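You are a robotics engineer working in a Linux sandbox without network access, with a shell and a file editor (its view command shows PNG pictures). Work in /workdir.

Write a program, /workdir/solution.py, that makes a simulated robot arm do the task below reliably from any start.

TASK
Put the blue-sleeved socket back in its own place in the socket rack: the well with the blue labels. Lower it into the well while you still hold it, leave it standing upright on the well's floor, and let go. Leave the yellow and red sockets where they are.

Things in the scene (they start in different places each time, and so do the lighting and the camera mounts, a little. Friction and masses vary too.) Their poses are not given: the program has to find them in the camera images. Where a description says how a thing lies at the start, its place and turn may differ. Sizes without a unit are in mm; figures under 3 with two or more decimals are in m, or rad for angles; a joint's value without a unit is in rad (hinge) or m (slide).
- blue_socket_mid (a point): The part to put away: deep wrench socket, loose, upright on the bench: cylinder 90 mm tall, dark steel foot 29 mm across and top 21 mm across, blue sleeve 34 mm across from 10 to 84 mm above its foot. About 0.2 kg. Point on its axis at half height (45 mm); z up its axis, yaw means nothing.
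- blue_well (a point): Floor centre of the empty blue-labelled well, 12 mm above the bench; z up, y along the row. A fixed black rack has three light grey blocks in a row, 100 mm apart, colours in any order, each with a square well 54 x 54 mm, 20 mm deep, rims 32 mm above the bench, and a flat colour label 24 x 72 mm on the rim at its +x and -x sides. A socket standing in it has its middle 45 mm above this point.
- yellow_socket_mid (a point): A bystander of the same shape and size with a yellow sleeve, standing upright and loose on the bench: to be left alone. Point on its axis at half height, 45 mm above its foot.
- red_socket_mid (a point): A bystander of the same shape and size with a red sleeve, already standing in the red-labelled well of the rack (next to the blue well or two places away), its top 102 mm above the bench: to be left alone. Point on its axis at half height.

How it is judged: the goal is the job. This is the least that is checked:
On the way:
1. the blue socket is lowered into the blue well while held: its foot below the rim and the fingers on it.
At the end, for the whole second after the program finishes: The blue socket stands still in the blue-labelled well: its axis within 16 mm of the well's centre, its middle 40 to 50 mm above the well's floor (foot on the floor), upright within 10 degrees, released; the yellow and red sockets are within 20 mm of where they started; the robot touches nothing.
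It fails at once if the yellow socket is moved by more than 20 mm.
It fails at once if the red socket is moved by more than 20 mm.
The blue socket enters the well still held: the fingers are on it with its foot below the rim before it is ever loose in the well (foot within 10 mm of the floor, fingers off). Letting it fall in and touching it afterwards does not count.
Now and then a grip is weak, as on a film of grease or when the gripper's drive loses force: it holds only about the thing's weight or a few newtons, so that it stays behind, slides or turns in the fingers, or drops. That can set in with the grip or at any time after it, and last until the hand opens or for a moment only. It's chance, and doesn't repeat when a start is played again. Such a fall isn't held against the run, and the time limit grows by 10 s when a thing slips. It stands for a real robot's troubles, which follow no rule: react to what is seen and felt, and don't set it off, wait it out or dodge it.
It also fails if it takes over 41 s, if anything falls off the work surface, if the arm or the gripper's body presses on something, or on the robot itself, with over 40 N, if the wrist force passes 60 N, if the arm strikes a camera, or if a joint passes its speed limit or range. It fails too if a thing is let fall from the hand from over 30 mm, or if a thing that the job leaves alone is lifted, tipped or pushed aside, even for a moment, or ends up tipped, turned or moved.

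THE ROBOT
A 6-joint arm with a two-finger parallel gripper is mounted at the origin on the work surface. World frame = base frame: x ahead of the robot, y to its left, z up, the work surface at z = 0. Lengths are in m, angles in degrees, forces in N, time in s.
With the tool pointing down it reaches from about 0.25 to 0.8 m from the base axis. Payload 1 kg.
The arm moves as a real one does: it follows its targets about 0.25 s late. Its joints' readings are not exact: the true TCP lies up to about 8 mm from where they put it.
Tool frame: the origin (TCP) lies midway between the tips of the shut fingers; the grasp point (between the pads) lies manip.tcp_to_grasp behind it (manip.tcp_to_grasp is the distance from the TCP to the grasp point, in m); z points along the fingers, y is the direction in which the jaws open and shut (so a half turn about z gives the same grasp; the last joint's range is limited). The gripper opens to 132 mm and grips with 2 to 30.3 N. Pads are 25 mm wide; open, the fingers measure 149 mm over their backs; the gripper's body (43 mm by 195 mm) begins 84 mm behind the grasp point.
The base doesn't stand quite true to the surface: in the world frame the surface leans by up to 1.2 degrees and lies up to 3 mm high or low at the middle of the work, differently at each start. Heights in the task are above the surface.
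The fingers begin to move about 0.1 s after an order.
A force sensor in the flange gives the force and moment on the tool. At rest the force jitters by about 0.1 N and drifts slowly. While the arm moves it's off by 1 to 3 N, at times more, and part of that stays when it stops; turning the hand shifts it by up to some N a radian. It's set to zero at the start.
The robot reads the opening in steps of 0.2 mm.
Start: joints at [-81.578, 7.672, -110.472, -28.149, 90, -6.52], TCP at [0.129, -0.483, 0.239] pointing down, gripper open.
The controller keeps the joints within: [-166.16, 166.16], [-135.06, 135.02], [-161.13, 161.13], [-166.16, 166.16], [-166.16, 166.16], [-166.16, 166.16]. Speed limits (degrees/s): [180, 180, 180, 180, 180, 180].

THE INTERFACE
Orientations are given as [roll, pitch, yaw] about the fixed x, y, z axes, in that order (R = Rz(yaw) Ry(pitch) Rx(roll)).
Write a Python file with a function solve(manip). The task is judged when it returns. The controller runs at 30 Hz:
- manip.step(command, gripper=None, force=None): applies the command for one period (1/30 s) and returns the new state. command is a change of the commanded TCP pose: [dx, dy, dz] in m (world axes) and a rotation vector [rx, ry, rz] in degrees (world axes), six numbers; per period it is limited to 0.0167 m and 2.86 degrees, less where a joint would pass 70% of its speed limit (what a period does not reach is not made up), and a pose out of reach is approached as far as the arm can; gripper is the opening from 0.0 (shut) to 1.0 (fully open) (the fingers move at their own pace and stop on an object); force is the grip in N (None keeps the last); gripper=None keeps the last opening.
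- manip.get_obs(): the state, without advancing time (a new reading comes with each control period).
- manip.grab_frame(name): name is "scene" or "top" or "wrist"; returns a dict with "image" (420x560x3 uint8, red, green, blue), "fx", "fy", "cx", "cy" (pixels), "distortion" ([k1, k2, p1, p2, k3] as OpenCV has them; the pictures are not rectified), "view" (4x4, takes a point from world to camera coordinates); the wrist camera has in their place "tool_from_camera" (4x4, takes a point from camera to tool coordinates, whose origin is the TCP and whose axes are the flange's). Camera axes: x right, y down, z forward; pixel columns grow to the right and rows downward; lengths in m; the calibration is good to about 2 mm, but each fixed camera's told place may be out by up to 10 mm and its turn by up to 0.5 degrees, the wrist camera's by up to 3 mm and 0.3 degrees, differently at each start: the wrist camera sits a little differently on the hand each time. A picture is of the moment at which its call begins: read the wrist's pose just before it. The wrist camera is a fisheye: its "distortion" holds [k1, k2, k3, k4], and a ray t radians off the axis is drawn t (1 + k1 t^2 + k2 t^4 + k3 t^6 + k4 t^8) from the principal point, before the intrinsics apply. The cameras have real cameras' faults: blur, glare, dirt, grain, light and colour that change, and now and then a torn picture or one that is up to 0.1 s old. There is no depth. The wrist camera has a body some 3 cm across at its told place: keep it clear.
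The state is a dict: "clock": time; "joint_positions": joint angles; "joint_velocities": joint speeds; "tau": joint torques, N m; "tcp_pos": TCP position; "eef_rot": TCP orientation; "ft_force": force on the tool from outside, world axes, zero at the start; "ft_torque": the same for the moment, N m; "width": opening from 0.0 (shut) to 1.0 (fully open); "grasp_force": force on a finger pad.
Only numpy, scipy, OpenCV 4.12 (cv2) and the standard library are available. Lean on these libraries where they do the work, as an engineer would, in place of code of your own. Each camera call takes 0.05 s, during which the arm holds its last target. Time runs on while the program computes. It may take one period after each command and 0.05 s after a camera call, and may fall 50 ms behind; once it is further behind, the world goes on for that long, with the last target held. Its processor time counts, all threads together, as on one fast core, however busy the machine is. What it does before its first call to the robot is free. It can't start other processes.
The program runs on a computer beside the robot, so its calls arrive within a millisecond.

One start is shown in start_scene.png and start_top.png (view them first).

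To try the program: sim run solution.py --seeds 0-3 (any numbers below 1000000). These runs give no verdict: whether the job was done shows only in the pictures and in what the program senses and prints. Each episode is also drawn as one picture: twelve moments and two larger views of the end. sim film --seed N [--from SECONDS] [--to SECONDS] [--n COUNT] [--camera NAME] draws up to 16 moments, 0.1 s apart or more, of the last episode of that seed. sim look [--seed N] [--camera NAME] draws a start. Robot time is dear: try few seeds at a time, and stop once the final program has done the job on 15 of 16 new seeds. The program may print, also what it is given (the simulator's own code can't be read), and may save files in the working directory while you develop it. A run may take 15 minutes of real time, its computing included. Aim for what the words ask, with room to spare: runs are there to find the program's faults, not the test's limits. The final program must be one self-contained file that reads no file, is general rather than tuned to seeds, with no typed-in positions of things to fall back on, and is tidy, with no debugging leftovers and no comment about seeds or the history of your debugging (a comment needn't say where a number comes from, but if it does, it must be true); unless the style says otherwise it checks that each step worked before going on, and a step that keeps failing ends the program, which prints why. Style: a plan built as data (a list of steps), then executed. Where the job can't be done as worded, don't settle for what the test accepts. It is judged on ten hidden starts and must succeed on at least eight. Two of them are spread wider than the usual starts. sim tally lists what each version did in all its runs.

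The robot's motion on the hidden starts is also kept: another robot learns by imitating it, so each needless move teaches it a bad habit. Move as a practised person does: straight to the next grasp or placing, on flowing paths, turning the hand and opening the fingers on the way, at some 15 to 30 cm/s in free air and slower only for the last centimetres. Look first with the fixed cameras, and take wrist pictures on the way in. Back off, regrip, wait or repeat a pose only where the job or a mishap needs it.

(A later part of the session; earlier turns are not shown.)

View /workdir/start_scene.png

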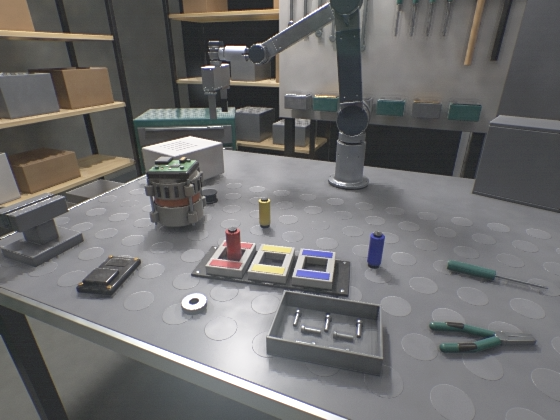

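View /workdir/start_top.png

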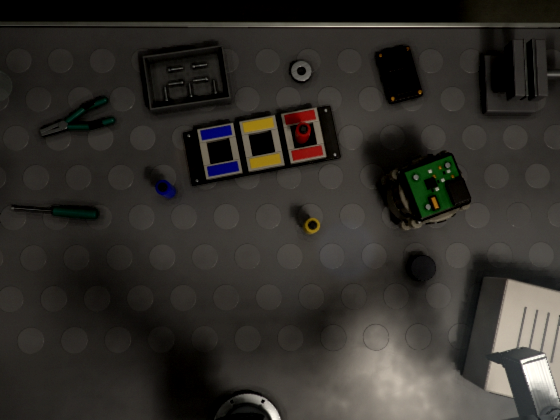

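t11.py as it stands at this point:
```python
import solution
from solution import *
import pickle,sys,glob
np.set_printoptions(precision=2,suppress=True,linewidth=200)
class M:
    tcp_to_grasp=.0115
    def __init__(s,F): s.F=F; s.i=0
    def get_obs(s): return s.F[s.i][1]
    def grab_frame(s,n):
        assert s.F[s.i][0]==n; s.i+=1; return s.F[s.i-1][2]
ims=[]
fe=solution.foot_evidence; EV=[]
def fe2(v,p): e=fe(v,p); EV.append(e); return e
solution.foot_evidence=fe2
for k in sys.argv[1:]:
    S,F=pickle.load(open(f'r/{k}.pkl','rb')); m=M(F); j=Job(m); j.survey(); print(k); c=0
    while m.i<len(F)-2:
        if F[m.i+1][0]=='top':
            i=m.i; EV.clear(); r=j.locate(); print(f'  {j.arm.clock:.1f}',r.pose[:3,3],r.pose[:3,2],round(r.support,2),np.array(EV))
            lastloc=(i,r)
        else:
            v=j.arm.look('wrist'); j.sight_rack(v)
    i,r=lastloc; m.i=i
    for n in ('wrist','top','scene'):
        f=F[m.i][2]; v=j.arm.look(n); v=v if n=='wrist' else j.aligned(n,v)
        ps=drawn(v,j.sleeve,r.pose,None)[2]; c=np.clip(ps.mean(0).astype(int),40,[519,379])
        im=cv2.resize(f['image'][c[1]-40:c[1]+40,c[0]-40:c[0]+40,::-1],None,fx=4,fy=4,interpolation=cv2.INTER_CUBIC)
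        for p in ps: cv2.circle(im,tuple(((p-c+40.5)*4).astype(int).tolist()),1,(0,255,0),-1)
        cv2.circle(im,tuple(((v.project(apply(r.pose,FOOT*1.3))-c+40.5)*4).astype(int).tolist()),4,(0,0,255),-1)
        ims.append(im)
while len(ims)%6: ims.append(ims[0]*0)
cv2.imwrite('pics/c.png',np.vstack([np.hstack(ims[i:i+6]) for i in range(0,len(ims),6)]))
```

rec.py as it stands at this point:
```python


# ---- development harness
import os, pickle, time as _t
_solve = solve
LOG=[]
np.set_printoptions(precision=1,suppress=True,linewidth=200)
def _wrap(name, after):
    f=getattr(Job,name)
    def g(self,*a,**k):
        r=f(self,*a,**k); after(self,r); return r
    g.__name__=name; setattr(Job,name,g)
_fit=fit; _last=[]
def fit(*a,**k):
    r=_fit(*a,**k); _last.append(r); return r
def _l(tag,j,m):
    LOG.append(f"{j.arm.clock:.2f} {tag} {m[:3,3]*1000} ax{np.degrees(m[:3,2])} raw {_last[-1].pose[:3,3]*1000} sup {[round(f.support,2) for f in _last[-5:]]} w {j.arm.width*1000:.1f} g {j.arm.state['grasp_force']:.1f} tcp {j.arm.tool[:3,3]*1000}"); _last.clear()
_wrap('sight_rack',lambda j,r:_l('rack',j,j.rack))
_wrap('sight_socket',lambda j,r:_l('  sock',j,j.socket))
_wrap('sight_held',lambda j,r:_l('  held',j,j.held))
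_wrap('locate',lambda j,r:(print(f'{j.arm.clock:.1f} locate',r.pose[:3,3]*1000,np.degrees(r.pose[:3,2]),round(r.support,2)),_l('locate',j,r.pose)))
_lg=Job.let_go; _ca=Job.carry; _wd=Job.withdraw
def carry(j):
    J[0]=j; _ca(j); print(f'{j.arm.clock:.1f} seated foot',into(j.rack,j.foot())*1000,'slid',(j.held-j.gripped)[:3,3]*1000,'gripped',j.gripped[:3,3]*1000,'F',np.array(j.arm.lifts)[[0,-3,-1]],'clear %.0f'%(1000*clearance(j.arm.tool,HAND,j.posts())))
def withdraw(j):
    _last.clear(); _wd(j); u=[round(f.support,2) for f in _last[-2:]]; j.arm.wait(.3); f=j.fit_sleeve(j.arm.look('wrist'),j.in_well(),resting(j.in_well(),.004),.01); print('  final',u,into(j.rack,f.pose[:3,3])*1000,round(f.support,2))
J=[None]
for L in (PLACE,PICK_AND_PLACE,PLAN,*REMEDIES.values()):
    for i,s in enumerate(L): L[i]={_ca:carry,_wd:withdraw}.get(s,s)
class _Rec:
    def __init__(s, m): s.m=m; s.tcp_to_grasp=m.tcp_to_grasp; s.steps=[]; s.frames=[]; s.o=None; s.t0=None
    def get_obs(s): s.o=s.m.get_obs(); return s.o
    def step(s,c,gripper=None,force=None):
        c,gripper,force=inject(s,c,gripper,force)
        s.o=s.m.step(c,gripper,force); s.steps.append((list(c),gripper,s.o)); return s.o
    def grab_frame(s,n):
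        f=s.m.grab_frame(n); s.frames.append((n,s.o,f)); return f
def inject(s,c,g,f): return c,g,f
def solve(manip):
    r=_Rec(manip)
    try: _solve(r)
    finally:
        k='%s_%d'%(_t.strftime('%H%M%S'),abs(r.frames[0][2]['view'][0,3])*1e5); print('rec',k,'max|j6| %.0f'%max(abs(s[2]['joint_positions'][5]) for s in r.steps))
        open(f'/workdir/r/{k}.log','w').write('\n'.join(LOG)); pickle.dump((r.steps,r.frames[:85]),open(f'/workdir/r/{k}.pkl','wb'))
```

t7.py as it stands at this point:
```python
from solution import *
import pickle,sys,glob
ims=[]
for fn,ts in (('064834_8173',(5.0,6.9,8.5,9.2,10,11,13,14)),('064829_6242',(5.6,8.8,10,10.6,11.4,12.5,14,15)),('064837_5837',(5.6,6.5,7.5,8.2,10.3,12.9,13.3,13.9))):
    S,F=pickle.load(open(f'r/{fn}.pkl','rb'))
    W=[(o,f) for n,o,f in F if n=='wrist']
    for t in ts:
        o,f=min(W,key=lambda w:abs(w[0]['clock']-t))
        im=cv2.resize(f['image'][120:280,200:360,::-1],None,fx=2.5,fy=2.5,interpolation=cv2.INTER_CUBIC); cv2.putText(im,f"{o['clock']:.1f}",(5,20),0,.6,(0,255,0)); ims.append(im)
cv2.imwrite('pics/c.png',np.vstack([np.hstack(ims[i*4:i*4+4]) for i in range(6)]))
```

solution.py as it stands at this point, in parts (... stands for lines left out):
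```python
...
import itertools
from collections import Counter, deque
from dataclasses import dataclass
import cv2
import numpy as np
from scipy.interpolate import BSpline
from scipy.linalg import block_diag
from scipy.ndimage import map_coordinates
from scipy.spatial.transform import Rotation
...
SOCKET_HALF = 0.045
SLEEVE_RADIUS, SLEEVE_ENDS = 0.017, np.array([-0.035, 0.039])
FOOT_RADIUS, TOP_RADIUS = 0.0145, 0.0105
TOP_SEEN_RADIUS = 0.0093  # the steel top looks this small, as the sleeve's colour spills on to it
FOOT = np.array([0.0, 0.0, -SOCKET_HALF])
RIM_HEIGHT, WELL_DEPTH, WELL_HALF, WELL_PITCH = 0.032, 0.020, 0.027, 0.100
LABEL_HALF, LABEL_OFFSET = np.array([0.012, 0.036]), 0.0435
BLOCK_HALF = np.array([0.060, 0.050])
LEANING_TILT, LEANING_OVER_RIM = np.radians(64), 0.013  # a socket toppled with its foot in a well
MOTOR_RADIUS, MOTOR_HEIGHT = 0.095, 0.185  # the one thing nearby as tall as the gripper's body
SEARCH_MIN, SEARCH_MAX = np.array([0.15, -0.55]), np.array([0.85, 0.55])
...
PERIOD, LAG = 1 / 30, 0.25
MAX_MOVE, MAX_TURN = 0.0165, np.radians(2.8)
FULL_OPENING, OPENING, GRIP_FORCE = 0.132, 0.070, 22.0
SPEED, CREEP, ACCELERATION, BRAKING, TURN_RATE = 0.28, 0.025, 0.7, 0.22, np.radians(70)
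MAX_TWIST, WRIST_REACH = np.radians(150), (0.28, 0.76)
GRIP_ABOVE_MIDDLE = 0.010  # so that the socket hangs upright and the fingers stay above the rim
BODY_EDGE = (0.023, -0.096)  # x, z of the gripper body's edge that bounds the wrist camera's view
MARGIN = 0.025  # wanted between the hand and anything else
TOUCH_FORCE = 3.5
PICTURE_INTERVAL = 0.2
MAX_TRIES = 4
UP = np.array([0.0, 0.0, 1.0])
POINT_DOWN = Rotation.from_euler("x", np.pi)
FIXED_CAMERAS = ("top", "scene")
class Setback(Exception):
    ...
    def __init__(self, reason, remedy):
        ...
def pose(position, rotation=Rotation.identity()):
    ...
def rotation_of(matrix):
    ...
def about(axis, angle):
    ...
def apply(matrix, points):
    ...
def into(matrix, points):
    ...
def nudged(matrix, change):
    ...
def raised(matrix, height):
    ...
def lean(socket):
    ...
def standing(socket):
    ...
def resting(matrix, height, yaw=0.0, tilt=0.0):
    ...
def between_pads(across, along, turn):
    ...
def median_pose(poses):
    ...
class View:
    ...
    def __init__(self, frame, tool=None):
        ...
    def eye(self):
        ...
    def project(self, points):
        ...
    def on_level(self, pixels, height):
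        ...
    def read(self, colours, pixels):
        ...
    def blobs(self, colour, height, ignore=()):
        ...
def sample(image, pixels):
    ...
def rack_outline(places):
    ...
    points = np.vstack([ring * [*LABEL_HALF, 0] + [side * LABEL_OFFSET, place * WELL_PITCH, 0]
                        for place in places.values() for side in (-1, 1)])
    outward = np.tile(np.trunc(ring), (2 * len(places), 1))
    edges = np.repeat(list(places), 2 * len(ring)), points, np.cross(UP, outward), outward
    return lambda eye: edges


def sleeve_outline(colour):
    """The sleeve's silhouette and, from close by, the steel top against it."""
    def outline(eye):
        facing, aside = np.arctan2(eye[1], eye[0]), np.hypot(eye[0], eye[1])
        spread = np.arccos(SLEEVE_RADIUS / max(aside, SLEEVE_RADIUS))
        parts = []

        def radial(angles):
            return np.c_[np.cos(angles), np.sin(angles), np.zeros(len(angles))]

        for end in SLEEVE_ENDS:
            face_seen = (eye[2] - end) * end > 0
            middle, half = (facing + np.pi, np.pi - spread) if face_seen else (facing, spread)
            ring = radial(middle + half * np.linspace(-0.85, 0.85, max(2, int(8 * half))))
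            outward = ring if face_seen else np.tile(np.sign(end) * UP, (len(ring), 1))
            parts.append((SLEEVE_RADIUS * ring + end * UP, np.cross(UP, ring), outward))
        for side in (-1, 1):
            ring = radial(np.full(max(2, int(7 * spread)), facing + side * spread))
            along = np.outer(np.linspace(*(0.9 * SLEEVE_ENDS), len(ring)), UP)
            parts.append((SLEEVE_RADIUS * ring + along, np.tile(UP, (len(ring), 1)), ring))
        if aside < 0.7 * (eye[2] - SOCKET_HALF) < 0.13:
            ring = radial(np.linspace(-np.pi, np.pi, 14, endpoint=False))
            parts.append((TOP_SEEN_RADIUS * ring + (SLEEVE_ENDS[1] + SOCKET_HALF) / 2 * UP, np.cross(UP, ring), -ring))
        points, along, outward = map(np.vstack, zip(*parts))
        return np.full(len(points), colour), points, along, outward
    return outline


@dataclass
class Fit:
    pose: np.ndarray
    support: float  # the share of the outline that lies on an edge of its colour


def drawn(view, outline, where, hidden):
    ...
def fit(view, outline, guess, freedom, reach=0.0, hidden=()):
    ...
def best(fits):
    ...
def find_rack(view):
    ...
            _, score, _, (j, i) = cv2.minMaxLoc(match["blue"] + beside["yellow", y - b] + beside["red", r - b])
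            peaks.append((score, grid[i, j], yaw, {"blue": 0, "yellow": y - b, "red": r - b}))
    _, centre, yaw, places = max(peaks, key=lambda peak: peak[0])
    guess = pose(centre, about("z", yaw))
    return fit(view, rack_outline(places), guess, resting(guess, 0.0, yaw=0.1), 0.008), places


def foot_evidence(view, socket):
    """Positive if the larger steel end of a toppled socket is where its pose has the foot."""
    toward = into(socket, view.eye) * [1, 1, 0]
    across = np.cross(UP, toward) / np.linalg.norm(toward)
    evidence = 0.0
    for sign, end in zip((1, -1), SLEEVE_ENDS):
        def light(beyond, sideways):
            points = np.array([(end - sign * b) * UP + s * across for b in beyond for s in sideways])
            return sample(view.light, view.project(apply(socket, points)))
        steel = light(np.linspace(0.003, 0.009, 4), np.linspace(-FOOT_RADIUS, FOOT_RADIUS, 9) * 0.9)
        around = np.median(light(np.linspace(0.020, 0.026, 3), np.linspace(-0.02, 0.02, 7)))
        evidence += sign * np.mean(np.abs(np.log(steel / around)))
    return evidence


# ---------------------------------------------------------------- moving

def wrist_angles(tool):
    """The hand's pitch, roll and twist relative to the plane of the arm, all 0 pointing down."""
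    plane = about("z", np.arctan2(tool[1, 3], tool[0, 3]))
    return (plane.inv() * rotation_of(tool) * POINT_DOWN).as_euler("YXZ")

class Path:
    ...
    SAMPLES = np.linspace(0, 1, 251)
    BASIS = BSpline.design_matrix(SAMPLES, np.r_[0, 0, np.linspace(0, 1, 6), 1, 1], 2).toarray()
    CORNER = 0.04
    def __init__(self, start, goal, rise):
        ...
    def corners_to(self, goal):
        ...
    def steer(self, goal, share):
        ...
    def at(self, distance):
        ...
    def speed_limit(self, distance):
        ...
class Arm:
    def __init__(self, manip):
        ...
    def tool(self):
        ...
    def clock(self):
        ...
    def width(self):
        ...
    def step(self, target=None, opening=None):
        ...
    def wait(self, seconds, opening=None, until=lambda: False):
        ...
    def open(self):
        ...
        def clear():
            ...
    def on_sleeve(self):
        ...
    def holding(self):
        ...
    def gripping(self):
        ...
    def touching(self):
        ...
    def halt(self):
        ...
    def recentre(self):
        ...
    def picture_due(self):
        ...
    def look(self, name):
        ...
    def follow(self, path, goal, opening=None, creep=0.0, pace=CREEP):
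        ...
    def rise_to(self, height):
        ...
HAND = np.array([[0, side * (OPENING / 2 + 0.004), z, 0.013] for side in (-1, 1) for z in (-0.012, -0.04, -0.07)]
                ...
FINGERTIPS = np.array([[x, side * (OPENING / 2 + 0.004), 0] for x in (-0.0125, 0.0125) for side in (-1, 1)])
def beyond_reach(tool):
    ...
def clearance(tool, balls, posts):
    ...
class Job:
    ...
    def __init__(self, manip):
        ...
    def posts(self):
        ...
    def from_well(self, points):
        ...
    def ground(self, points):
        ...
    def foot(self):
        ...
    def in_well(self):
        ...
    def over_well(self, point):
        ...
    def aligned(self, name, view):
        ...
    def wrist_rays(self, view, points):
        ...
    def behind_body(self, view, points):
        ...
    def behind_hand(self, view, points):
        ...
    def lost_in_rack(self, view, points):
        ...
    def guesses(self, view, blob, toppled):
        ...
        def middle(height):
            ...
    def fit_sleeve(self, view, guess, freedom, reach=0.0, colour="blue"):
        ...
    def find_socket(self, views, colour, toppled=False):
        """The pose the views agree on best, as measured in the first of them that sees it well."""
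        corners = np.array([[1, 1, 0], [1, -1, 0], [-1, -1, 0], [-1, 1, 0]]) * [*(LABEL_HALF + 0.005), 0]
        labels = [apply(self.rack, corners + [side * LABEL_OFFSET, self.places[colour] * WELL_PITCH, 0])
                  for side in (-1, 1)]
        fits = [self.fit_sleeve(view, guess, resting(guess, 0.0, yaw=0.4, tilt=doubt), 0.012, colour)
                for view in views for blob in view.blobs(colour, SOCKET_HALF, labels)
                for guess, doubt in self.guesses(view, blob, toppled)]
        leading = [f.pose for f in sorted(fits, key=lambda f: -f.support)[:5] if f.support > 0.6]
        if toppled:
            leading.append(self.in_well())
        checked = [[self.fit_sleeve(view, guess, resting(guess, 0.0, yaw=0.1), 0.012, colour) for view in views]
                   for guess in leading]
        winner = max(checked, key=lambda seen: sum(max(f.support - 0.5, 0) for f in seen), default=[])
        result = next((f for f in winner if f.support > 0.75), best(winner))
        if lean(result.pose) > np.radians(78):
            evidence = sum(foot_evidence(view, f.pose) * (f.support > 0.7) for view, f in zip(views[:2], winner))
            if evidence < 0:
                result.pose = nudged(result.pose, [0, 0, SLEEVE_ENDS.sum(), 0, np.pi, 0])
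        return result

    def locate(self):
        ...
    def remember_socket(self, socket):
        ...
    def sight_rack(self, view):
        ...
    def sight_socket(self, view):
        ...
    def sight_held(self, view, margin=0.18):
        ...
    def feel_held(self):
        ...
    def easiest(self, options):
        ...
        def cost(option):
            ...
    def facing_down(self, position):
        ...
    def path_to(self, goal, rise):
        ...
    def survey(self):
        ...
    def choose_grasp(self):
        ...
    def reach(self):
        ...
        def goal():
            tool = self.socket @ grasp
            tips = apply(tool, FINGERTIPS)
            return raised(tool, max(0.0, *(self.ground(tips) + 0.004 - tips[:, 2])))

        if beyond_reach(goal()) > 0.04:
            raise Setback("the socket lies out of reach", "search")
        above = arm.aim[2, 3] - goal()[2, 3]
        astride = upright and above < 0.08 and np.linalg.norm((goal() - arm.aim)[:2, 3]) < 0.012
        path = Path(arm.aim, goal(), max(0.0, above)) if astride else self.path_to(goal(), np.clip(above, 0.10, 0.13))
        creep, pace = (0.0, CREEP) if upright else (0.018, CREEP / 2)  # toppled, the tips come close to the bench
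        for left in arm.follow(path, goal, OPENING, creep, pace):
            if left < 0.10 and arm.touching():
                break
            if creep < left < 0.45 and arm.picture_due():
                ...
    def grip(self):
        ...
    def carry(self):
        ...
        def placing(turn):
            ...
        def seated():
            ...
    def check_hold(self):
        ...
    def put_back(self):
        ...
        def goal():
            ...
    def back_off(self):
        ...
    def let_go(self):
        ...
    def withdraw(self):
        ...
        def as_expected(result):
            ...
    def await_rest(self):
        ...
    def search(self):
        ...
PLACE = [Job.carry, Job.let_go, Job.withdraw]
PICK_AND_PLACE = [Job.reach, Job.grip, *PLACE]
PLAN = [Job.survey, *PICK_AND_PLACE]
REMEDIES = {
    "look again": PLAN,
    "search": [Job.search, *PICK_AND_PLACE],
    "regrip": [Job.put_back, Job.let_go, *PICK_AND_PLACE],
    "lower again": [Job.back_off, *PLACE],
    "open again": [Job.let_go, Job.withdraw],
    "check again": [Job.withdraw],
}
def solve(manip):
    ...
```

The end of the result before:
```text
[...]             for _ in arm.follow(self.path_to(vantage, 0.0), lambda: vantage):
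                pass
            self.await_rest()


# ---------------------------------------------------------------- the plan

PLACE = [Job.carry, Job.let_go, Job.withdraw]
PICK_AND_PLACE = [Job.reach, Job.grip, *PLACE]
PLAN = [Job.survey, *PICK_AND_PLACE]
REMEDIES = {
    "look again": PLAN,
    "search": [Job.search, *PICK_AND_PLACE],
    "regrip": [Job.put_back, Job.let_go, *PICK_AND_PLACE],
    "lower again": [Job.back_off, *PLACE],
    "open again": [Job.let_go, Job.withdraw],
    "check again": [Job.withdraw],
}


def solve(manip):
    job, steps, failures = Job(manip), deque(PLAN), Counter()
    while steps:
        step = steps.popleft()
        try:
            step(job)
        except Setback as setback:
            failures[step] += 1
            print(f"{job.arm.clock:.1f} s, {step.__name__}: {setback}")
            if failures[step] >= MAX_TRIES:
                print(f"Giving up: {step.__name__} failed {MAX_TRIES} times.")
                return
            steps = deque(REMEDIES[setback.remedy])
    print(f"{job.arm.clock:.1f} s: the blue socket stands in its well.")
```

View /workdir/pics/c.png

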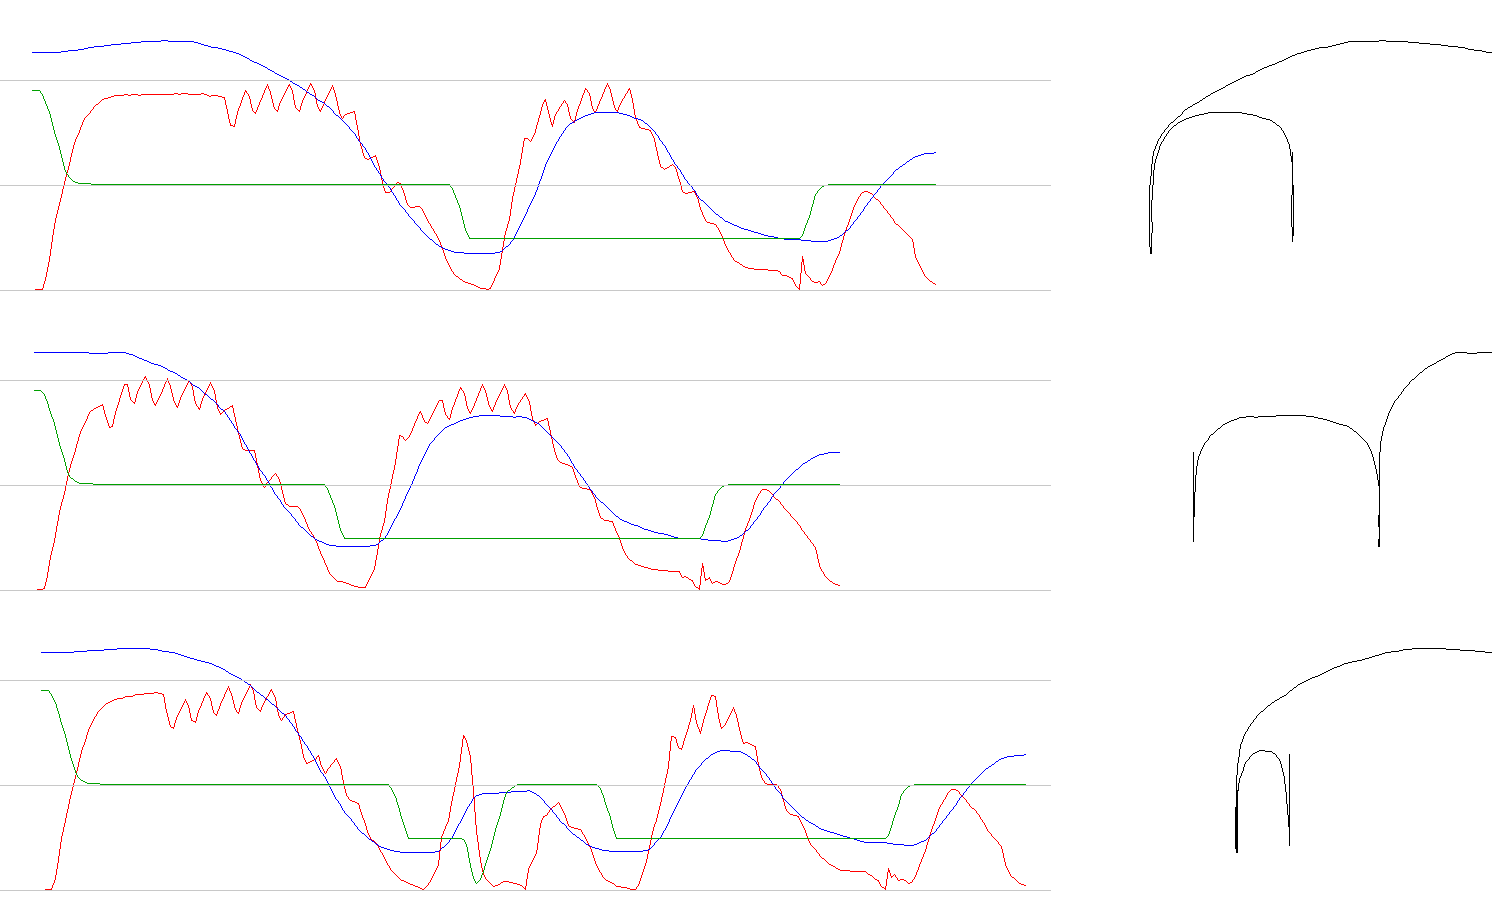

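```bash
cd /workdir; cat > t17.py <<'E'
import pickle,glob,numpy as np
out=[]
for fn in sorted(glob.glob('r/07*.pkl')):
    try: S,F=pickle.load(open(fn,'rb'))
    except Exception: continue
    f=np.array([s[2]['ft_force'][2] for s in S]); z=np.array([s[2]['tcp_pos'][2] for s in S]); t=np.array([s[2]['clock'] for s in S])
    m=[min(f[i-1:i+1])-np.median(f[i-13:i-4]) for i in range(14,len(f)-6) if t[i]<8 and z[i]<.15 and (z[i+5]-z[i+4])<-.0012 and z[i]<z[i-1]]
    out.append(round(max(m),1))
print(np.array(out))
E
python3 t17.py
sed -i 's/creep < left < 0.45/creep < left < 0.35/' solution.py
cat > inj_weak.py <<'E'
_st={}
def inject(s,c,g,f):
    o=s.o
    if 't' not in _st and o['grasp_force']>10: _st['t']=o['clock']
    if 't' in _st and 0.75<o['clock']-_st['t']<0.82 and g is None: g=0.285
    elif 't' in _st and 0.82<=o['clock']-_st['t']<0.95 and g is None: g=0.0
    return c,g,f
E
cat solution.py rec.py inj_weak.py > dev.py; sim run dev.py --seeds 28-30 | grep -v "drawn\|printed"; (cat solution.py rec.py inj_drop.py; echo DELAY=0.85) > dev.py; sim run dev.py --seeds 31-34 | grep -v printed
```

```text
[1.3 1.  0.5 0.9 0.7 0.7 0.7 1.  1.3 0.6 0.9 0.8 0.9 0.6 0.5 1.7 1.4 0.7
 1.7 0.8]
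seed 28: ran (20.49 s, 0.36 s of it while the program computed)
  peaks (forces smoothed over 0.04 s; joint_speed as a share of its limit): {'wrist_N': 8.2, 'joint_speed': 0.58}
    5.0 s, carry: the socket left the fingers
    6.2 locate [467.7 -25.2  16.1] [-53.7  19.9   0.1] 1.0
    6.4 locate [466.5 -26.5  16.1] [-54.8  16.5  -2.6] 1.0
    8.0 locate [468.2 -24.5  16.1] [ 53.5 -20.6   0.7] 1.0
    8.3 locate [468.  -24.4  16.1] [ 53.7 -20.    0.7] 1.0
    15.1 s, carry: the socket met something above the well's floor
    17.7 seated foot [  1.4  -0.1 -20.2] slid [0. 0. 0.] gripped [-3.2 -2.6 -1.3] F [-3.1  2.4  6.3] clear 27
      final [0.83] [-4.6 -5.1 27.4] 0.89
    19.1 s: the blue socket stands in its well.
    rec 070752_4718 max|j6| 8
seed 29: stopped at 2.88 s: the program stopped with an error, or used up its computing time (2.88 s, 0.2 s of it while the program computed)
  peaks (forces smoothed over 0.04 s; joint_speed as a share of its limit): {'wrist_N': 0.64, 'joint_speed': 0.24}
    Traceback (most recent call last):
      File "/workdir/dev.py", line 1019, in solve
        try: _solve(r)
             ~~~~~~^^^
      File "/workdir/dev.py", line 970, in solve
        step(job)
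        ~~~~^^^^^
      File "/workdir/dev.py", line 784, in reach
        self.sight_rack(view)
        ~~~~~~~~~~~~~~~^^^^^^
      File "/workdir/dev.py", line 989, in g
        r=f(self,*a,**k); after(self,r); return r
                          ~~~~~^^^^^^^^
      File "/workdir/dev.py", line 996, in <lambda>
        _wrap('sight_rack',lambda j,r:_l('rack',j,j.rack))
                                      ~~^^^^^^^^^^^^^^^^^
      File "/workdir/dev.py", line 995, in _l
        LOG.append(f"{j.arm.clock:.2f} {tag} {m[:3,3]*1000} ax{np.degrees(m[:3,2])} raw {_last[-1].pose[:3,3]*1000} sup {[round(f.support,2) for f in _last[-5:]]} w {j.arm.width*1000:.1f} g {j.arm.state['grasp_force']:.1f} tcp {j.arm.tool[:3,3]*1000}"); _last.clear()
                                                                                         ~~~~~^^^^
    IndexError: list index out of range
    rec 070727_3574 max|j6| 8
seed 30: stopped at 3.48 s: the program stopped with an error, or used up its computing time (3.48 s, 0.21 s of it while the program computed)
  peaks (forces smoothed over 0.04 s; joint_speed as a share of its limit): {'wrist_N': 0.84, 'joint_speed': 0.22}
    Traceback (most recent call last):
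      File "/workdir/dev.py", line 1019, in solve
        try: _solve(r)
             ~~~~~~^^^
      File "/workdir/dev.py", line 970, in solve
        step(job)
        ~~~~^^^^^
      File "/workdir/dev.py", line 784, in reach
        self.sight_rack(view)
        ~~~~~~~~~~~~~~~^^^^^^
      File "/workdir/dev.py", line 989, in g
        r=f(self,*a,**k); after(self,r); return r
                          ~~~~~^^^^^^^^
      File "/workdir/dev.py", line 996, in <lambda>
        _wrap('sight_rack',lambda j,r:_l('rack',j,j.rack))
                                      ~~^^^^^^^^^^^^^^^^^
      File "/workdir/dev.py", line 995, in _l
        LOG.append(f"{j.arm.clock:.2f} {tag} {m[:3,3]*1000} ax{np.degrees(m[:3,2])} raw {_last[-1].pose[:3,3]*1000} sup {[round(f.support,2) for f in _last[-5:]]} w {j.arm.width*1000:.1f} g {j.arm.state['grasp_force']:.1f} tcp {j.arm.tool[:3,3]*1000}"); _last.clear()
                                                                                         ~~~~~^^^^
    IndexError: list index out of range
    rec 070728_5639 max|j6| 8
3 run
seed 31: ran (18.91 s, 0.39 s of it while the program computed)
  peaks (forces smoothed over 0.04 s; joint_speed as a share of its limit): {'wrist_N': 13.58, 'joint_speed': 0.44}
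    4.8 s, carry: the socket left the fingers
    5.7 locate [ 503.8 -100.7   15.6] [ 4.2 57.1 -0. ] 0.77
    5.9 locate [ 499.1 -103.5   15.6] [-14.9  55.3  -0.1] 0.82
    6.1 locate [ 492.8 -107.1   15.6] [-30.3  48.6  -0.7] 0.93
    6.3 locate [ 496.2 -104.8   15.6] [-8.8 56.6 -0.2] 0.75
    6.5 locate [ 496.7 -104.6   15.6] [-14.6  55.4  -0.1] 0.75
    8.2 locate [ 482.7 -112.7   15.6] [-22.6  52.6  -0. ] 1.0
    8.4 locate [ 483.4 -112.3   15.6] [-22.8  52.6  -0. ] 1.0
    16.1 seated foot [  2.1  -0.2 -23.6] slid [1.7 0.1 2.6] gripped [4.3 1.3 1.9] F [-2.   8.3 12. ] clear 49
      final [0.69, 0.82] [ 2.4  2.2 20.3] 0.87
    17.6 s: the blue socket stands in its well.
    rec 070827_8500 max|j6| 53
seed 32: stopped at 3.26 s: the program stopped with an error, or used up its computing time (3.26 s, 0.26 s of it while the program computed)
  peaks (forces smoothed over 0.04 s; joint_speed as a share of its limit): {'wrist_N': 0.86, 'joint_speed': 0.22}
    Traceback (most recent call last):
      File "/workdir/dev.py", line 1019, in solve
        try: _solve(r)
             ~~~~~~^^^
      File "/workdir/dev.py", line 970, in solve
        step(job)
        ~~~~^^^^^
      File "/workdir/dev.py", line 784, in reach
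        self.sight_rack(view)
        ~~~~~~~~~~~~~~~^^^^^^
      File "/workdir/dev.py", line 989, in g
        r=f(self,*a,**k); after(self,r); return r
                          ~~~~~^^^^^^^^
      File "/workdir/dev.py", line 996, in <lambda>
        _wrap('sight_rack',lambda j,r:_l('rack',j,j.rack))
                                      ~~^^^^^^^^^^^^^^^^^
      File "/workdir/dev.py", line 995, in _l
        LOG.append(f"{j.arm.clock:.2f} {tag} {m[:3,3]*1000} ax{np.degrees(m[:3,2])} raw {_last[-1].pose[:3,3]*1000} sup {[round(f.support,2) for f in _last[-5:]]} w {j.arm.width*1000:.1f} g {j.arm.state['grasp_force']:.1f} tcp {j.arm.tool[:3,3]*1000}"); _last.clear()
                                                                                         ~~~~~^^^^
    IndexError: list index out of range
    rec 070802_3989 max|j6| 8
seed 33: stopped at 10.47 s: the program stopped with an error, or used up its computing time (10.47 s, 0.23 s of it while the program computed)
  peaks (forces smoothed over 0.04 s; joint_speed as a share of its limit): {'wrist_N': 5.93, 'joint_speed': 0.56}
    Traceback (most recent call last):
      File "/workdir/dev.py", line 1019, in solve
        try: _solve(r)
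             ~~~~~~^^^
      File "/workdir/dev.py", line 970, in solve
        step(job)
        ~~~~^^^^^
      File "/workdir/dev.py", line 784, in reach
        self.sight_rack(view)
        ~~~~~~~~~~~~~~~^^^^^^
      File "/workdir/dev.py", line 989, in g
        r=f(self,*a,**k); after(self,r); return r
                          ~~~~~^^^^^^^^
      File "/workdir/dev.py", line 996, in <lambda>
        _wrap('sight_rack',lambda j,r:_l('rack',j,j.rack))
                                      ~~^^^^^^^^^^^^^^^^^
      File "/workdir/dev.py", line 995, in _l
        LOG.append(f"{j.arm.clock:.2f} {tag} {m[:3,3]*1000} ax{np.degrees(m[:3,2])} raw {_last[-1].pose[:3,3]*1000} sup {[round(f.support,2) for f in _last[-5:]]} w {j.arm.width*1000:.1f} g {j.arm.state['grasp_force']:.1f} tcp {j.arm.tool[:3,3]*1000}"); _last.clear()
                                                                                         ~~~~~^^^^
    IndexError: list index out of range
    5.6 s, carry: the socket left the fingers
    6.8 locate [412.5 -66.3   8. ] [-55.1 -15.8  -0.2] 0.91
    6.9 locate [412.4 -66.3   8. ] [-55.1 -15.9  -0.2] 0.91
    8.8 locate [411.3 -65.9   8. ] [-55.2 -15.3  -0.8] 0.93
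    9.0 locate [411.2 -66.    8. ] [-55.3 -15.1  -0.8] 0.96
    rec 070814_5920 max|j6| 37
seed 34: stopped at 10.12 s: the program stopped with an error, or used up its computing time (10.12 s, 0.28 s of it while the program computed)
  peaks (forces smoothed over 0.04 s; joint_speed as a share of its limit): {'wrist_N': 7.38, 'joint_speed': 0.3}
    Traceback (most recent call last):
      File "/workdir/dev.py", line 1019, in solve
        try: _solve(r)
             ~~~~~~^^^
      File "/workdir/dev.py", line 970, in solve
        step(job)
        ~~~~^^^^^
      File "/workdir/dev.py", line 784, in reach
        self.sight_rack(view)
        ~~~~~~~~~~~~~~~^^^^^^
      File "/workdir/dev.py", line 989, in g
        r=f(self,*a,**k); after(self,r); return r
                          ~~~~~^^^^^^^^
      File "/workdir/dev.py", line 996, in <lambda>
        _wrap('sight_rack',lambda j,r:_l('rack',j,j.rack))
                                      ~~^^^^^^^^^^^^^^^^^
      File "/workdir/dev.py", line 995, in _l
        LOG.append(f"{j.arm.clock:.2f} {tag} {m[:3,3]*1000} ax{np.degrees(m[:3,2])} raw {_last[-1].pose[:3,3]*1000} sup {[round(f.support,2) for f in _last[-5:]]} w {j.arm.width*1000:.1f} g {j.arm.state['grasp_force']:.1f} tcp {j.arm.tool[:3,3]*1000}"); _last.clear()
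                                                                                         ~~~~~^^^^
    IndexError: list index out of range
    6.3 s, carry: the socket left the fingers
    7.7 locate [467.2 373.9   9.3] [57.1 -4.9 -0.8] 1.0
    7.8 locate [467.3 374.    9.3] [57.1 -5.1 -0.6] 1.0
    9.8 locate [470.8 368.8   9.2] [57.1 -4.4  0.9] 0.89
    10.0 locate [470.7 368.7   9.2] [57.1 -4.5  0.9] 0.98
    rec 070812_7990 max|j6| 9
seed 31 drawn, picture: /workdir/pics/film_68_31.png
seed 32 drawn, picture: /workdir/pics/film_68_32.png
seed 33 drawn, picture: /workdir/pics/film_68_33.png
seed 34 drawn, picture: /workdir/pics/film_68_34.png
4 run
```

```bash
cd /workdir; sed -i 's/^def _l(tag,j,m):/def _l(tag,j,m):\n    if not _last: return/' rec.py; sed -i "s/j.sleeve,r.pose,None/sleeve_outline('blue'),r.pose,()/; s/c\[1\]-40:c\[1\]+40,c\[0\]-40:c\[0\]+40/c[1]-40:c[1]+40,c[0]-40:c[0]+40/" t11.py; OMP_NUM_THREADS=1 python3 t11.py 070752_4718 070827_8500 070814_5920 070812_7990; python3 - <<'E'
import pickle,cv2,numpy as np
r=[]
for k,ts in (('070752_4718',(10,11.5,12.5,13.5,14.5,17)),('070827_8500',(10,11.5,12.5,13.5,14.5,15.5))):
    S,F=pickle.load(open(f'r/{k}.pkl','rb')); W=[f for f in F if f[0]=='wrist']
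    r.append(np.hstack([cv2.resize(min(W,key=lambda w:abs(w[1]['clock']-t))[2]['image'][150:280,215:345,::-1],(320,320),interpolation=cv2.INTER_CUBIC) for t in ts]))
cv2.imwrite('pics/c.png',np.vstack([cv2.imread('pics/c.png')]+r))
E
```

View /workdir/pics/c.png

```text
070752_4718
  6.2 [ 0.47 -0.03  0.02] [-0.94  0.35  0.  ] 1.0 [ 0.12 -0.18]
  6.4 [ 0.47 -0.03  0.02] [-0.96  0.29 -0.05] 1.0 [ 0.07 -0.52]
  8.0 [ 0.47 -0.02  0.02] [ 0.93 -0.36  0.01] 1.0 [-0.02 -0.04]
  8.3 [ 0.47 -0.02  0.02] [ 0.94 -0.35  0.01] 1.0 [-0.02 -0.21]
Traceback (most recent call last):
  File "/workdir/t11.py", line 22, in <module>
    v=j.arm.look('wrist'); j.sight_rack(v)
  File "/workdir/solution.py", line 459, in look
    return View(self.manip.grab_frame(name), self.tool if name == "wrist" else None)
                ~~~~~~~~~~~~~~~~~~~~~^^^^^^
  File "/workdir/t11.py", line 10, in grab_frame
    assert s.F[s.i][0]==n; s.i+=1; return s.F[s.i-1][2]
           ^^^^^^^^^^^^^^
AssertionError
Traceback (most recent call last):
  File "<stdin>", line 6, in <module>
ValueError: all the input array dimensions except for the concatenation axis must match exactly, but along dimension 1, the array at index 0 has size 1500 and the array at index 1 has size 1920
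```

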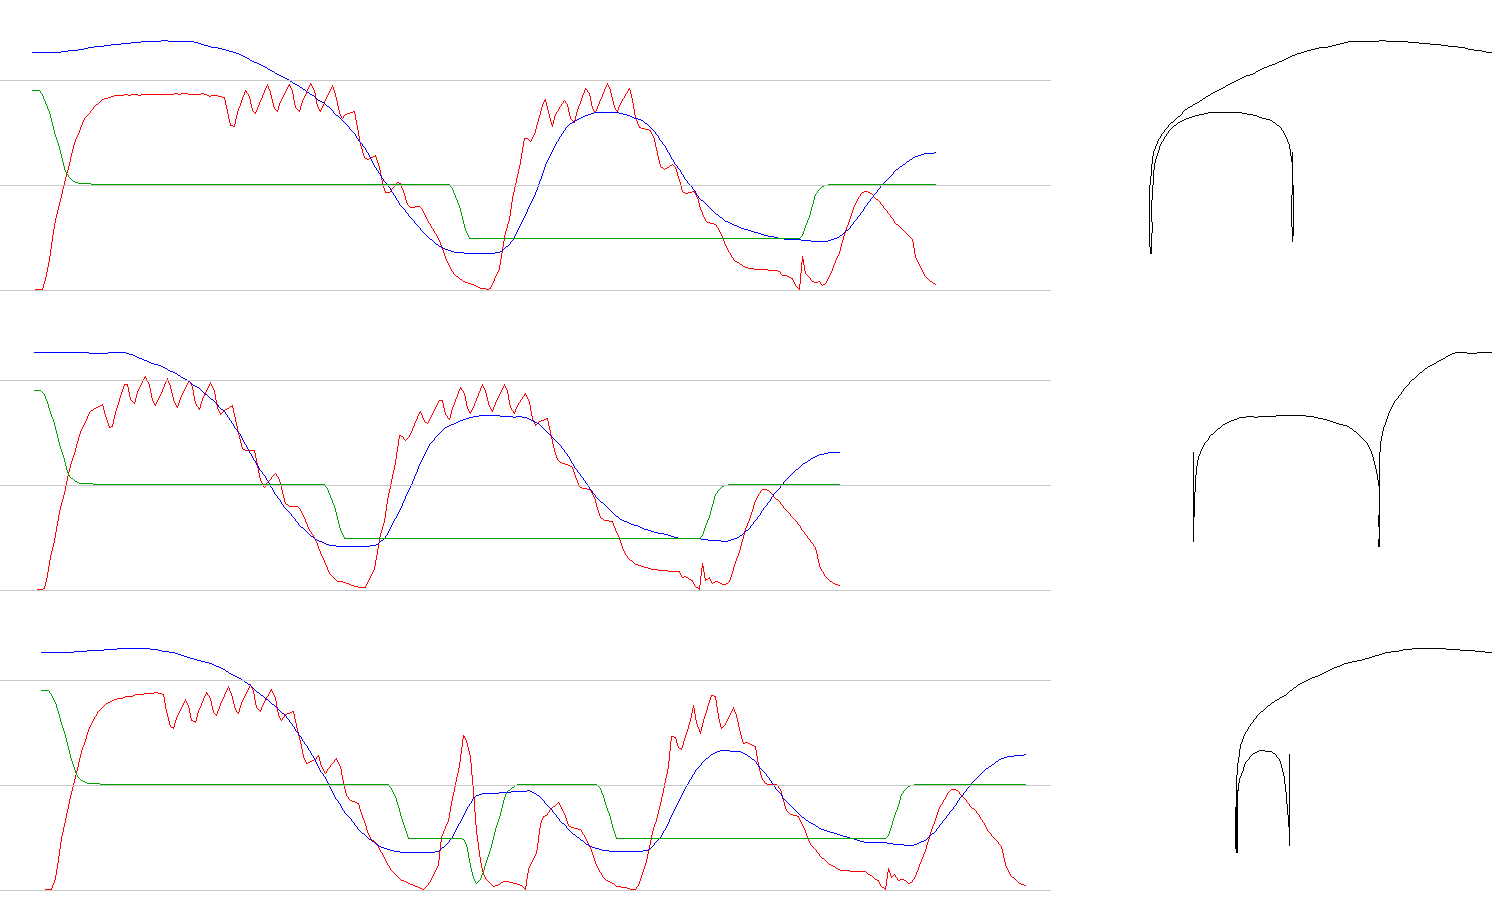

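```bash
cd /workdir; cat > t18.py <<'E'
import solution
from solution import *
import pickle,sys,glob
np.set_printoptions(precision=2,suppress=True,linewidth=200)
class M:
    tcp_to_grasp=.0115
    def __init__(s,F): s.F=F; s.i=0
    def get_obs(s): return s.F[s.i][1]
    def grab_frame(s,n): s.i+=1; return s.F[s.i-1][2]
rows=[];DATA=[]
for k in ('070752_4718','070827_8500','070814_5920','070812_7990','065719_9219','064834_8173','064829_6242'):
    S,F=pickle.load(open(f'r/{k}.pkl','rb'))
    if k.startswith('0648'): F=[F[0],F[2]]+F[5:]
    m=M(F); j=Job(m); j.survey(); sock=None; r=[]; seen=[]
    while m.i<len(F):
        n,o,f=F[m.i]
        if n=='wrist' and m.i+2<len(F) and F[m.i+1][0]=='top':
            i=m.i; res=j.locate(); m.i=i
            if lean(res.pose)>1.3: sock=res.pose if sock is None or res.pose[:3,2]@sock[:3,2]>0 else nudged(res.pose,[0,0,.004,0,np.pi,0])
        v=j.arm.look(n)
        if n!='wrist': j.aligned(n,v)
        if sock is None:
            if n=='wrist': j.sight_rack(v)
            continue
        if o['grasp_force']>3: break
        ft=j.fit_sleeve(v,sock,resting(sock,0.002,yaw=.1),.012)
        if ft.support>.8: seen.append((n,o,f,v,ft.pose))
    DATA.append([(n,v,p) for n,o,f,v,p in seen])
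    for i in np.unique(np.linspace(0,len(seen)-1,14).astype(int)):
        n,o,f,v,p=seen[i]; t=into(p,v.eye); ac=np.cross(UP,t); ac/=np.linalg.norm(ac)
        g=np.arange(-.07,.075,.0006)[:,None,None]*UP+np.arange(-.036,.036,.0006)[None,:,None]*ac
        im=cv2.remap(f['image'][...,::-1].copy(),v.project(apply(p,g)).astype(np.float32),None,cv2.INTER_CUBIC)
        im=np.clip(im*(130/np.median(im)),0,255).astype(np.uint8)
        cv2.putText(im,f"{n[0]} {foot_evidence(v,p):.2f} {np.degrees(np.arctan2(t[2],np.hypot(*t[:2]))):.0f}",(2,125),0,.45,(0,255,0)); r.append(im)
    while len(r)<14: r.append(r[0]*0)
    rows.append(np.hstack(r))
cv2.imwrite('pics/c.png',np.vstack(rows))
for d in DATA:
    for n,v,p in d: v.lens=None
pickle.dump(DATA,open('ends.pkl','wb'))
E
OMP_NUM_THREADS=1 python3 t18.py
```

View /workdir/pics/c.png

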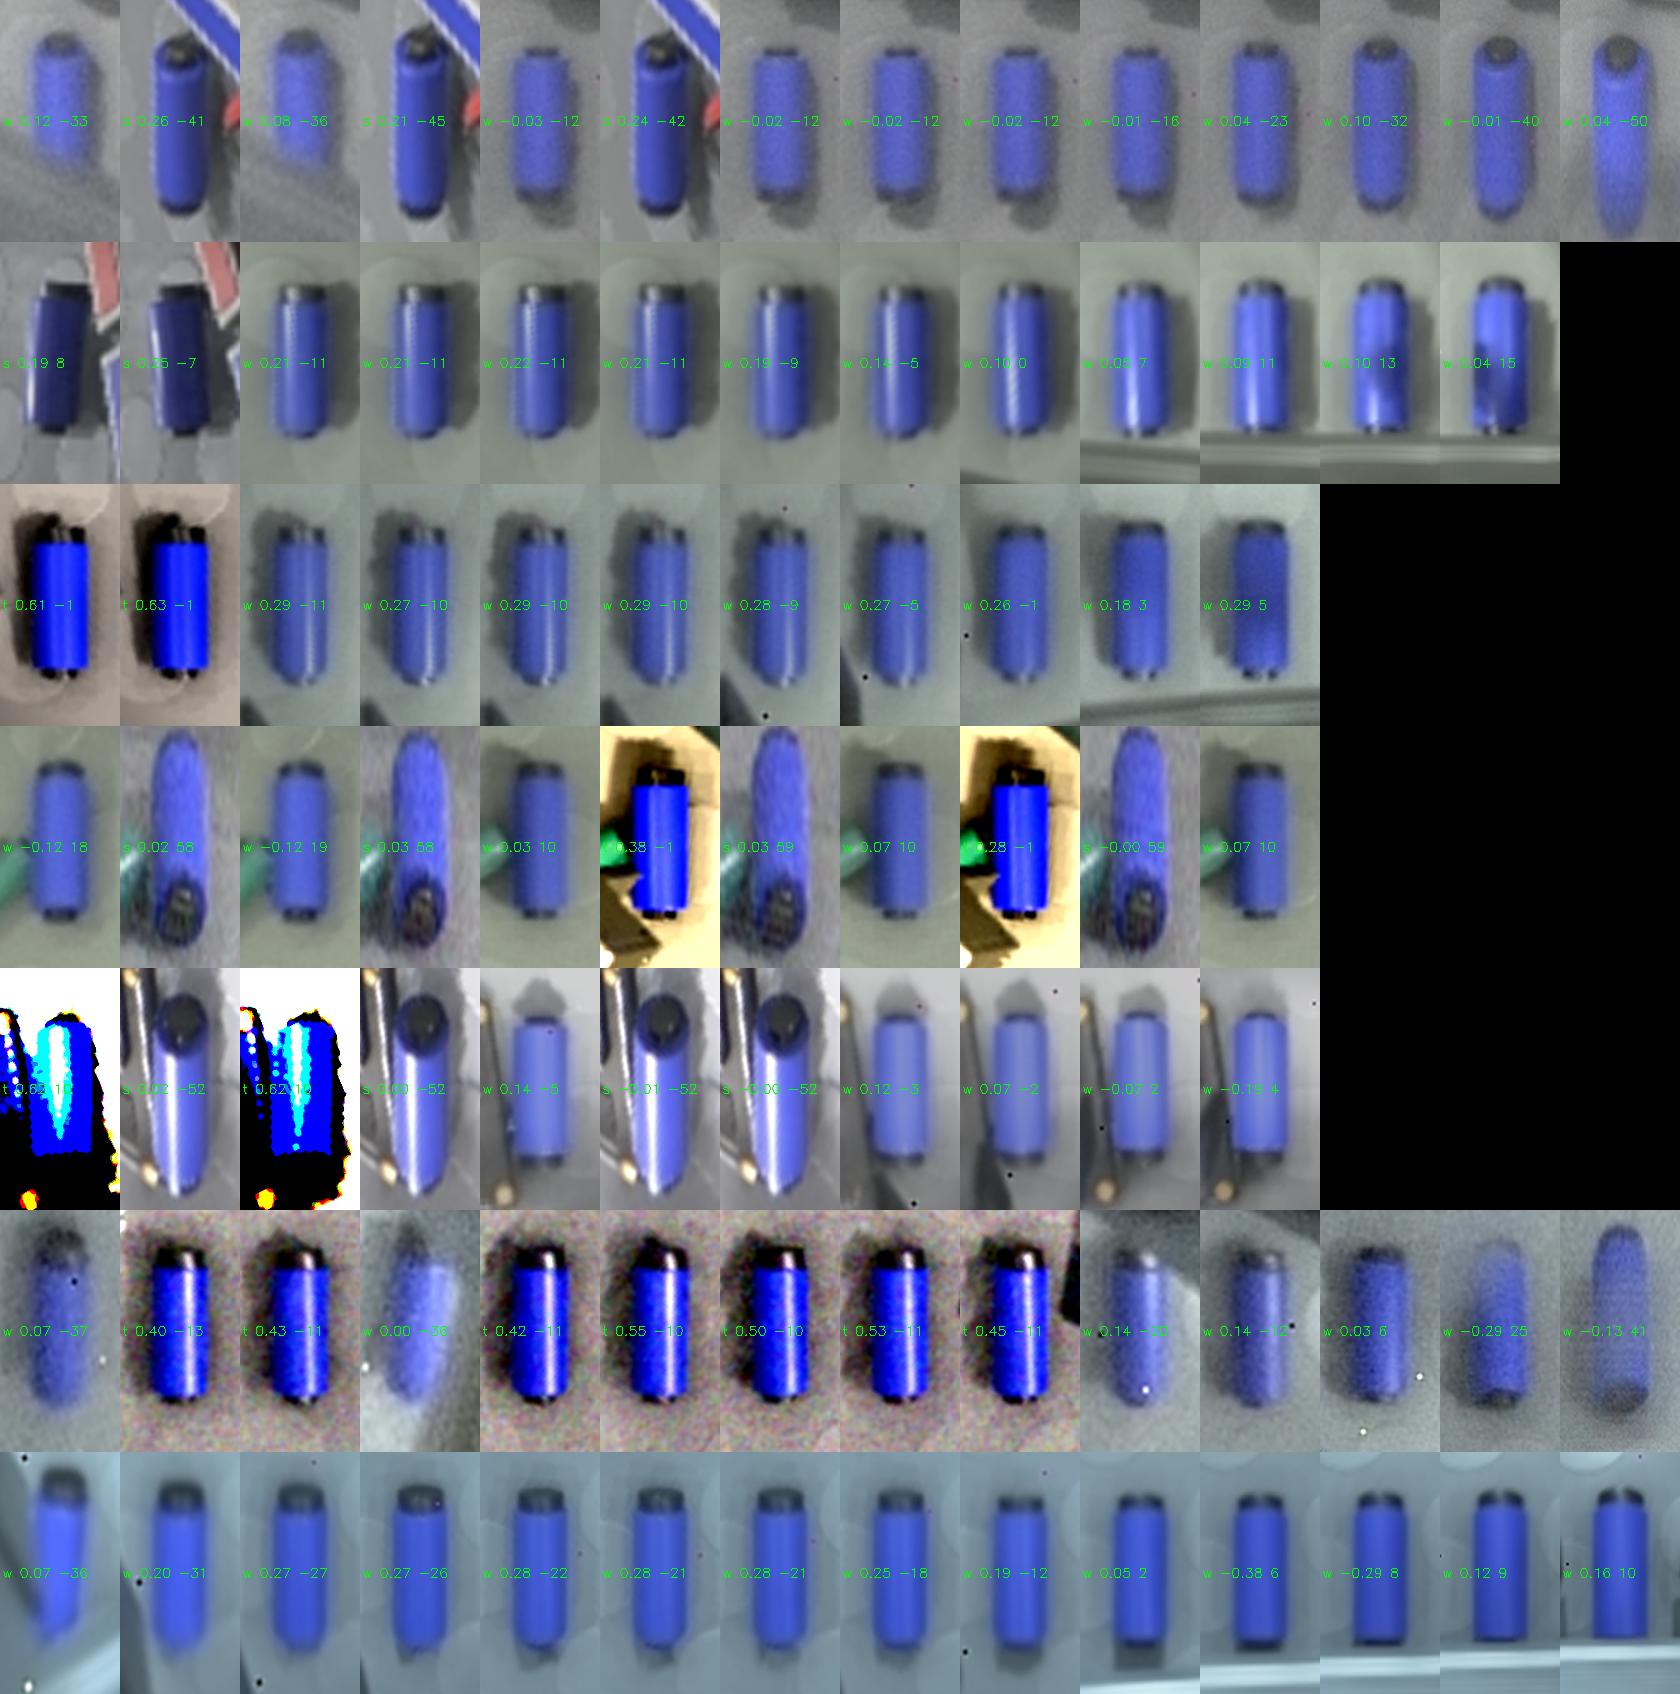

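```bash
cd /workdir; python3 - <<'E'
s=open('solution.py').read()
def between(a,b,new):
    global s
    i=s.index(a); j=s.index(b,i)
    s=s[:i]+new+s[j:]
between("def sleeve_outline(","@dataclass",'''def circle(angles):
    return np.c_[np.cos(angles), np.sin(angles), np.zeros(len(angles))]


def grazing(eye, radius):
    """The eye's bearing from a cylinder's axis, and the angle from there to its silhouette."""
    return np.arctan2(eye[1], eye[0]), np.arccos(radius / max(np.hypot(eye[0], eye[1]), radius))


def end_arc(eye, radius, end):
    """The part of a cylinder's end that lies on its silhouette: (points, along, outward)."""
    facing, spread = grazing(eye, radius)
    face_seen = (eye[2] - end) * end > 0
    middle, half = (facing + np.pi, np.pi - spread) if face_seen else (facing, spread)
    ring = circle(middle + half * np.linspace(-0.85, 0.85, max(2, int(8 * half))))
    outward = ring if face_seen else np.tile(np.sign(end) * UP, (len(ring), 1))
    return radius * ring + end * UP, np.cross(UP, ring), outward


def joined(colour, parts):
    points, along, outward = map(np.vstack, zip(*parts))
    return np.full(len(points), colour), points, along, outward


def sleeve_outline(colour):
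    """The sleeve's silhouette and, from close above, the steel top against it."""
    def outline(eye):
        facing, spread = grazing(eye, SLEEVE_RADIUS)
        parts = [end_arc(eye, SLEEVE_RADIUS, end) for end in SLEEVE_ENDS]
        for side in (-1, 1):
            ring = circle(np.full(max(2, int(7 * spread)), facing + side * spread))
            along = np.outer(np.linspace(*(0.9 * SLEEVE_ENDS), len(ring)), UP)
            parts.append((SLEEVE_RADIUS * ring + along, np.tile(UP, (len(ring), 1)), ring))
        if np.hypot(eye[0], eye[1]) < 0.7 * (eye[2] - SOCKET_HALF) < 0.13:
            ring = circle(np.linspace(-np.pi, np.pi, 14, endpoint=False))
            parts.append((TOP_SEEN_RADIUS * ring + (SLEEVE_ENDS[1] + SOCKET_HALF) / 2 * UP, np.cross(UP, ring), -ring))
        return joined(colour, parts)
    return outline


def steel_outline(eye):
    """The outer edges of a socket's foot and top."""
    return joined("steel", [end_arc(eye, FOOT_RADIUS, -SOCKET_HALF), end_arc(eye, TOP_RADIUS, SOCKET_HALF)])


''')
between("def foot_evidence(","# ---------------------------------------------------------------- moving",'''def end_for_end(socket):
    """The socket turned round, its sleeve in the same place."""
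    return nudged(socket, [0, 0, SLEEVE_ENDS.sum(), 0, np.pi, 0])


def foot_evidence(view, socket):
    """Positive if a toppled socket's dark ends fit its pose better than the reverse of it."""
    def darkening(where):
        _, _, pixels, normals = drawn(view, steel_outline, where, ())
        inner, outer = (sample(view.light, pixels + gap * normals) for gap in (-GAP, GAP))
        return np.mean((outer - inner) / (outer + inner))
    return darkening(socket) - darkening(end_for_end(socket))
GAP=1


''')
s=s.replace("result.pose = nudged(result.pose, [0, 0, SLEEVE_ENDS.sum(), 0, np.pi, 0])","result.pose = end_for_end(result.pose)")
open('solution.py','w').write(s)
E
cat > t19.py <<'E'
import solution
from solution import *
import pickle
D=pickle.load(open('ends.pkl','rb'))
for d in D:
    for n,v,p in d: v.lens=cv2.fisheye if n=='wrist' else cv2
for gap in (.7,1.2):
  solution.GAP=gap; print(gap)
  for d,sg in zip(D,(-1,1,1,1,-1,1,1)):
    out=[]
    for n,v,p in d:
        t=into(p,v.eye); a=np.degrees(np.arctan2(t[2],np.hypot(*t[:2])))
        out.append(f"{n[0]}{a:.0f}:{sg*foot_evidence(v,p)*1000:.0f}")
    print('  ',*out[:24])
E
python3 t19.py
```

```text
0.7
   w-33:-19 s-41:111 w-36:-31 s-45:69 w-12:46 s-42:108 w-12:42 s-42:107 w-12:41 w-12:40 w-16:39 w-23:33 w-32:42 w-40:63 w-44:56 w-50:46
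   s8:37 s-7:31 w-11:47 w-11:47 w-11:46 w-11:50 w-9:26 w-5:14 w0:39 w7:23 w11:9 w13:14 w15:38
   t-1:69 t-1:76 w-11:27 w-10:29 w-10:21 w-10:22 w-9:15 w-5:3 w-1:32 w3:82 w5:102
   w18:72 s58:40 w19:66 s58:36 w10:85 t-1:110 s59:28 w10:74 t-1:108 s59:34 w10:78
   t10:15 s-52:57 t10:3 s-52:62 w-5:36 s-52:58 s-52:57 w-3:4 w-2:-11 w2:-8 w4:10
   w-37:40 t-13:159 t-13:135 t-11:129 t-10:150 w-36:15 t-11:165 w-36:17 t-10:140 w-34:10 t-10:170 t-11:157 t-13:156 t-11:165 t-10:167 w-20:48 w-12:46 w-3:54 w6:75 w16:58 w25:32 w35:-11 w41:54
   w-36:17 w-31:44 w-27:38 w-26:36 w-22:26 w-21:29 w-21:28 w-21:26 w-18:13 w-12:-24 w-5:-16 w2:-28 w6:-80 w8:-14 w9:-14 w10:20 w10:61
1.2
   w-33:-30 s-41:151 w-36:-45 s-45:92 w-12:67 s-42:145 w-12:64 s-42:144 w-12:62 w-12:61 w-16:62 w-23:54 w-32:67 w-40:95 w-44:84 w-50:72
   s8:57 s-7:42 w-11:63 w-11:65 w-11:63 w-11:68 w-9:37 w-5:19 w0:59 w7:36 w11:15 w13:18 w15:56
   t-1:87 t-1:97 w-11:40 w-10:40 w-10:32 w-10:33 w-9:25 w-5:10 w-1:50 w3:120 w5:153
   w18:106 s58:53 w19:100 s58:47 w10:122 t-1:118 s59:38 w10:105 t-1:118 s59:43 w10:108
   t10:9 s-52:79 t10:-15 s-52:87 w-5:52 s-52:81 s-52:81 w-3:5 w-2:-19 w2:-16 w4:12
   w-37:63 t-13:220 t-13:188 t-11:167 t-10:211 w-36:25 t-11:229 w-36:27 t-10:193 w-34:16 t-10:247 t-11:223 t-13:220 t-11:224 t-10:238 w-20:68 w-12:61 w-3:74 w6:111 w16:85 w25:44 w35:-15 w41:77
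   w-36:29 w-31:68 w-27:57 w-26:54 w-22:35 w-21:41 w-21:39 w-21:38 w-18:18 w-12:-35 w-5:-25 w2:-40 w6:-120 w8:-30 w9:-14 w10:34 w10:98
```

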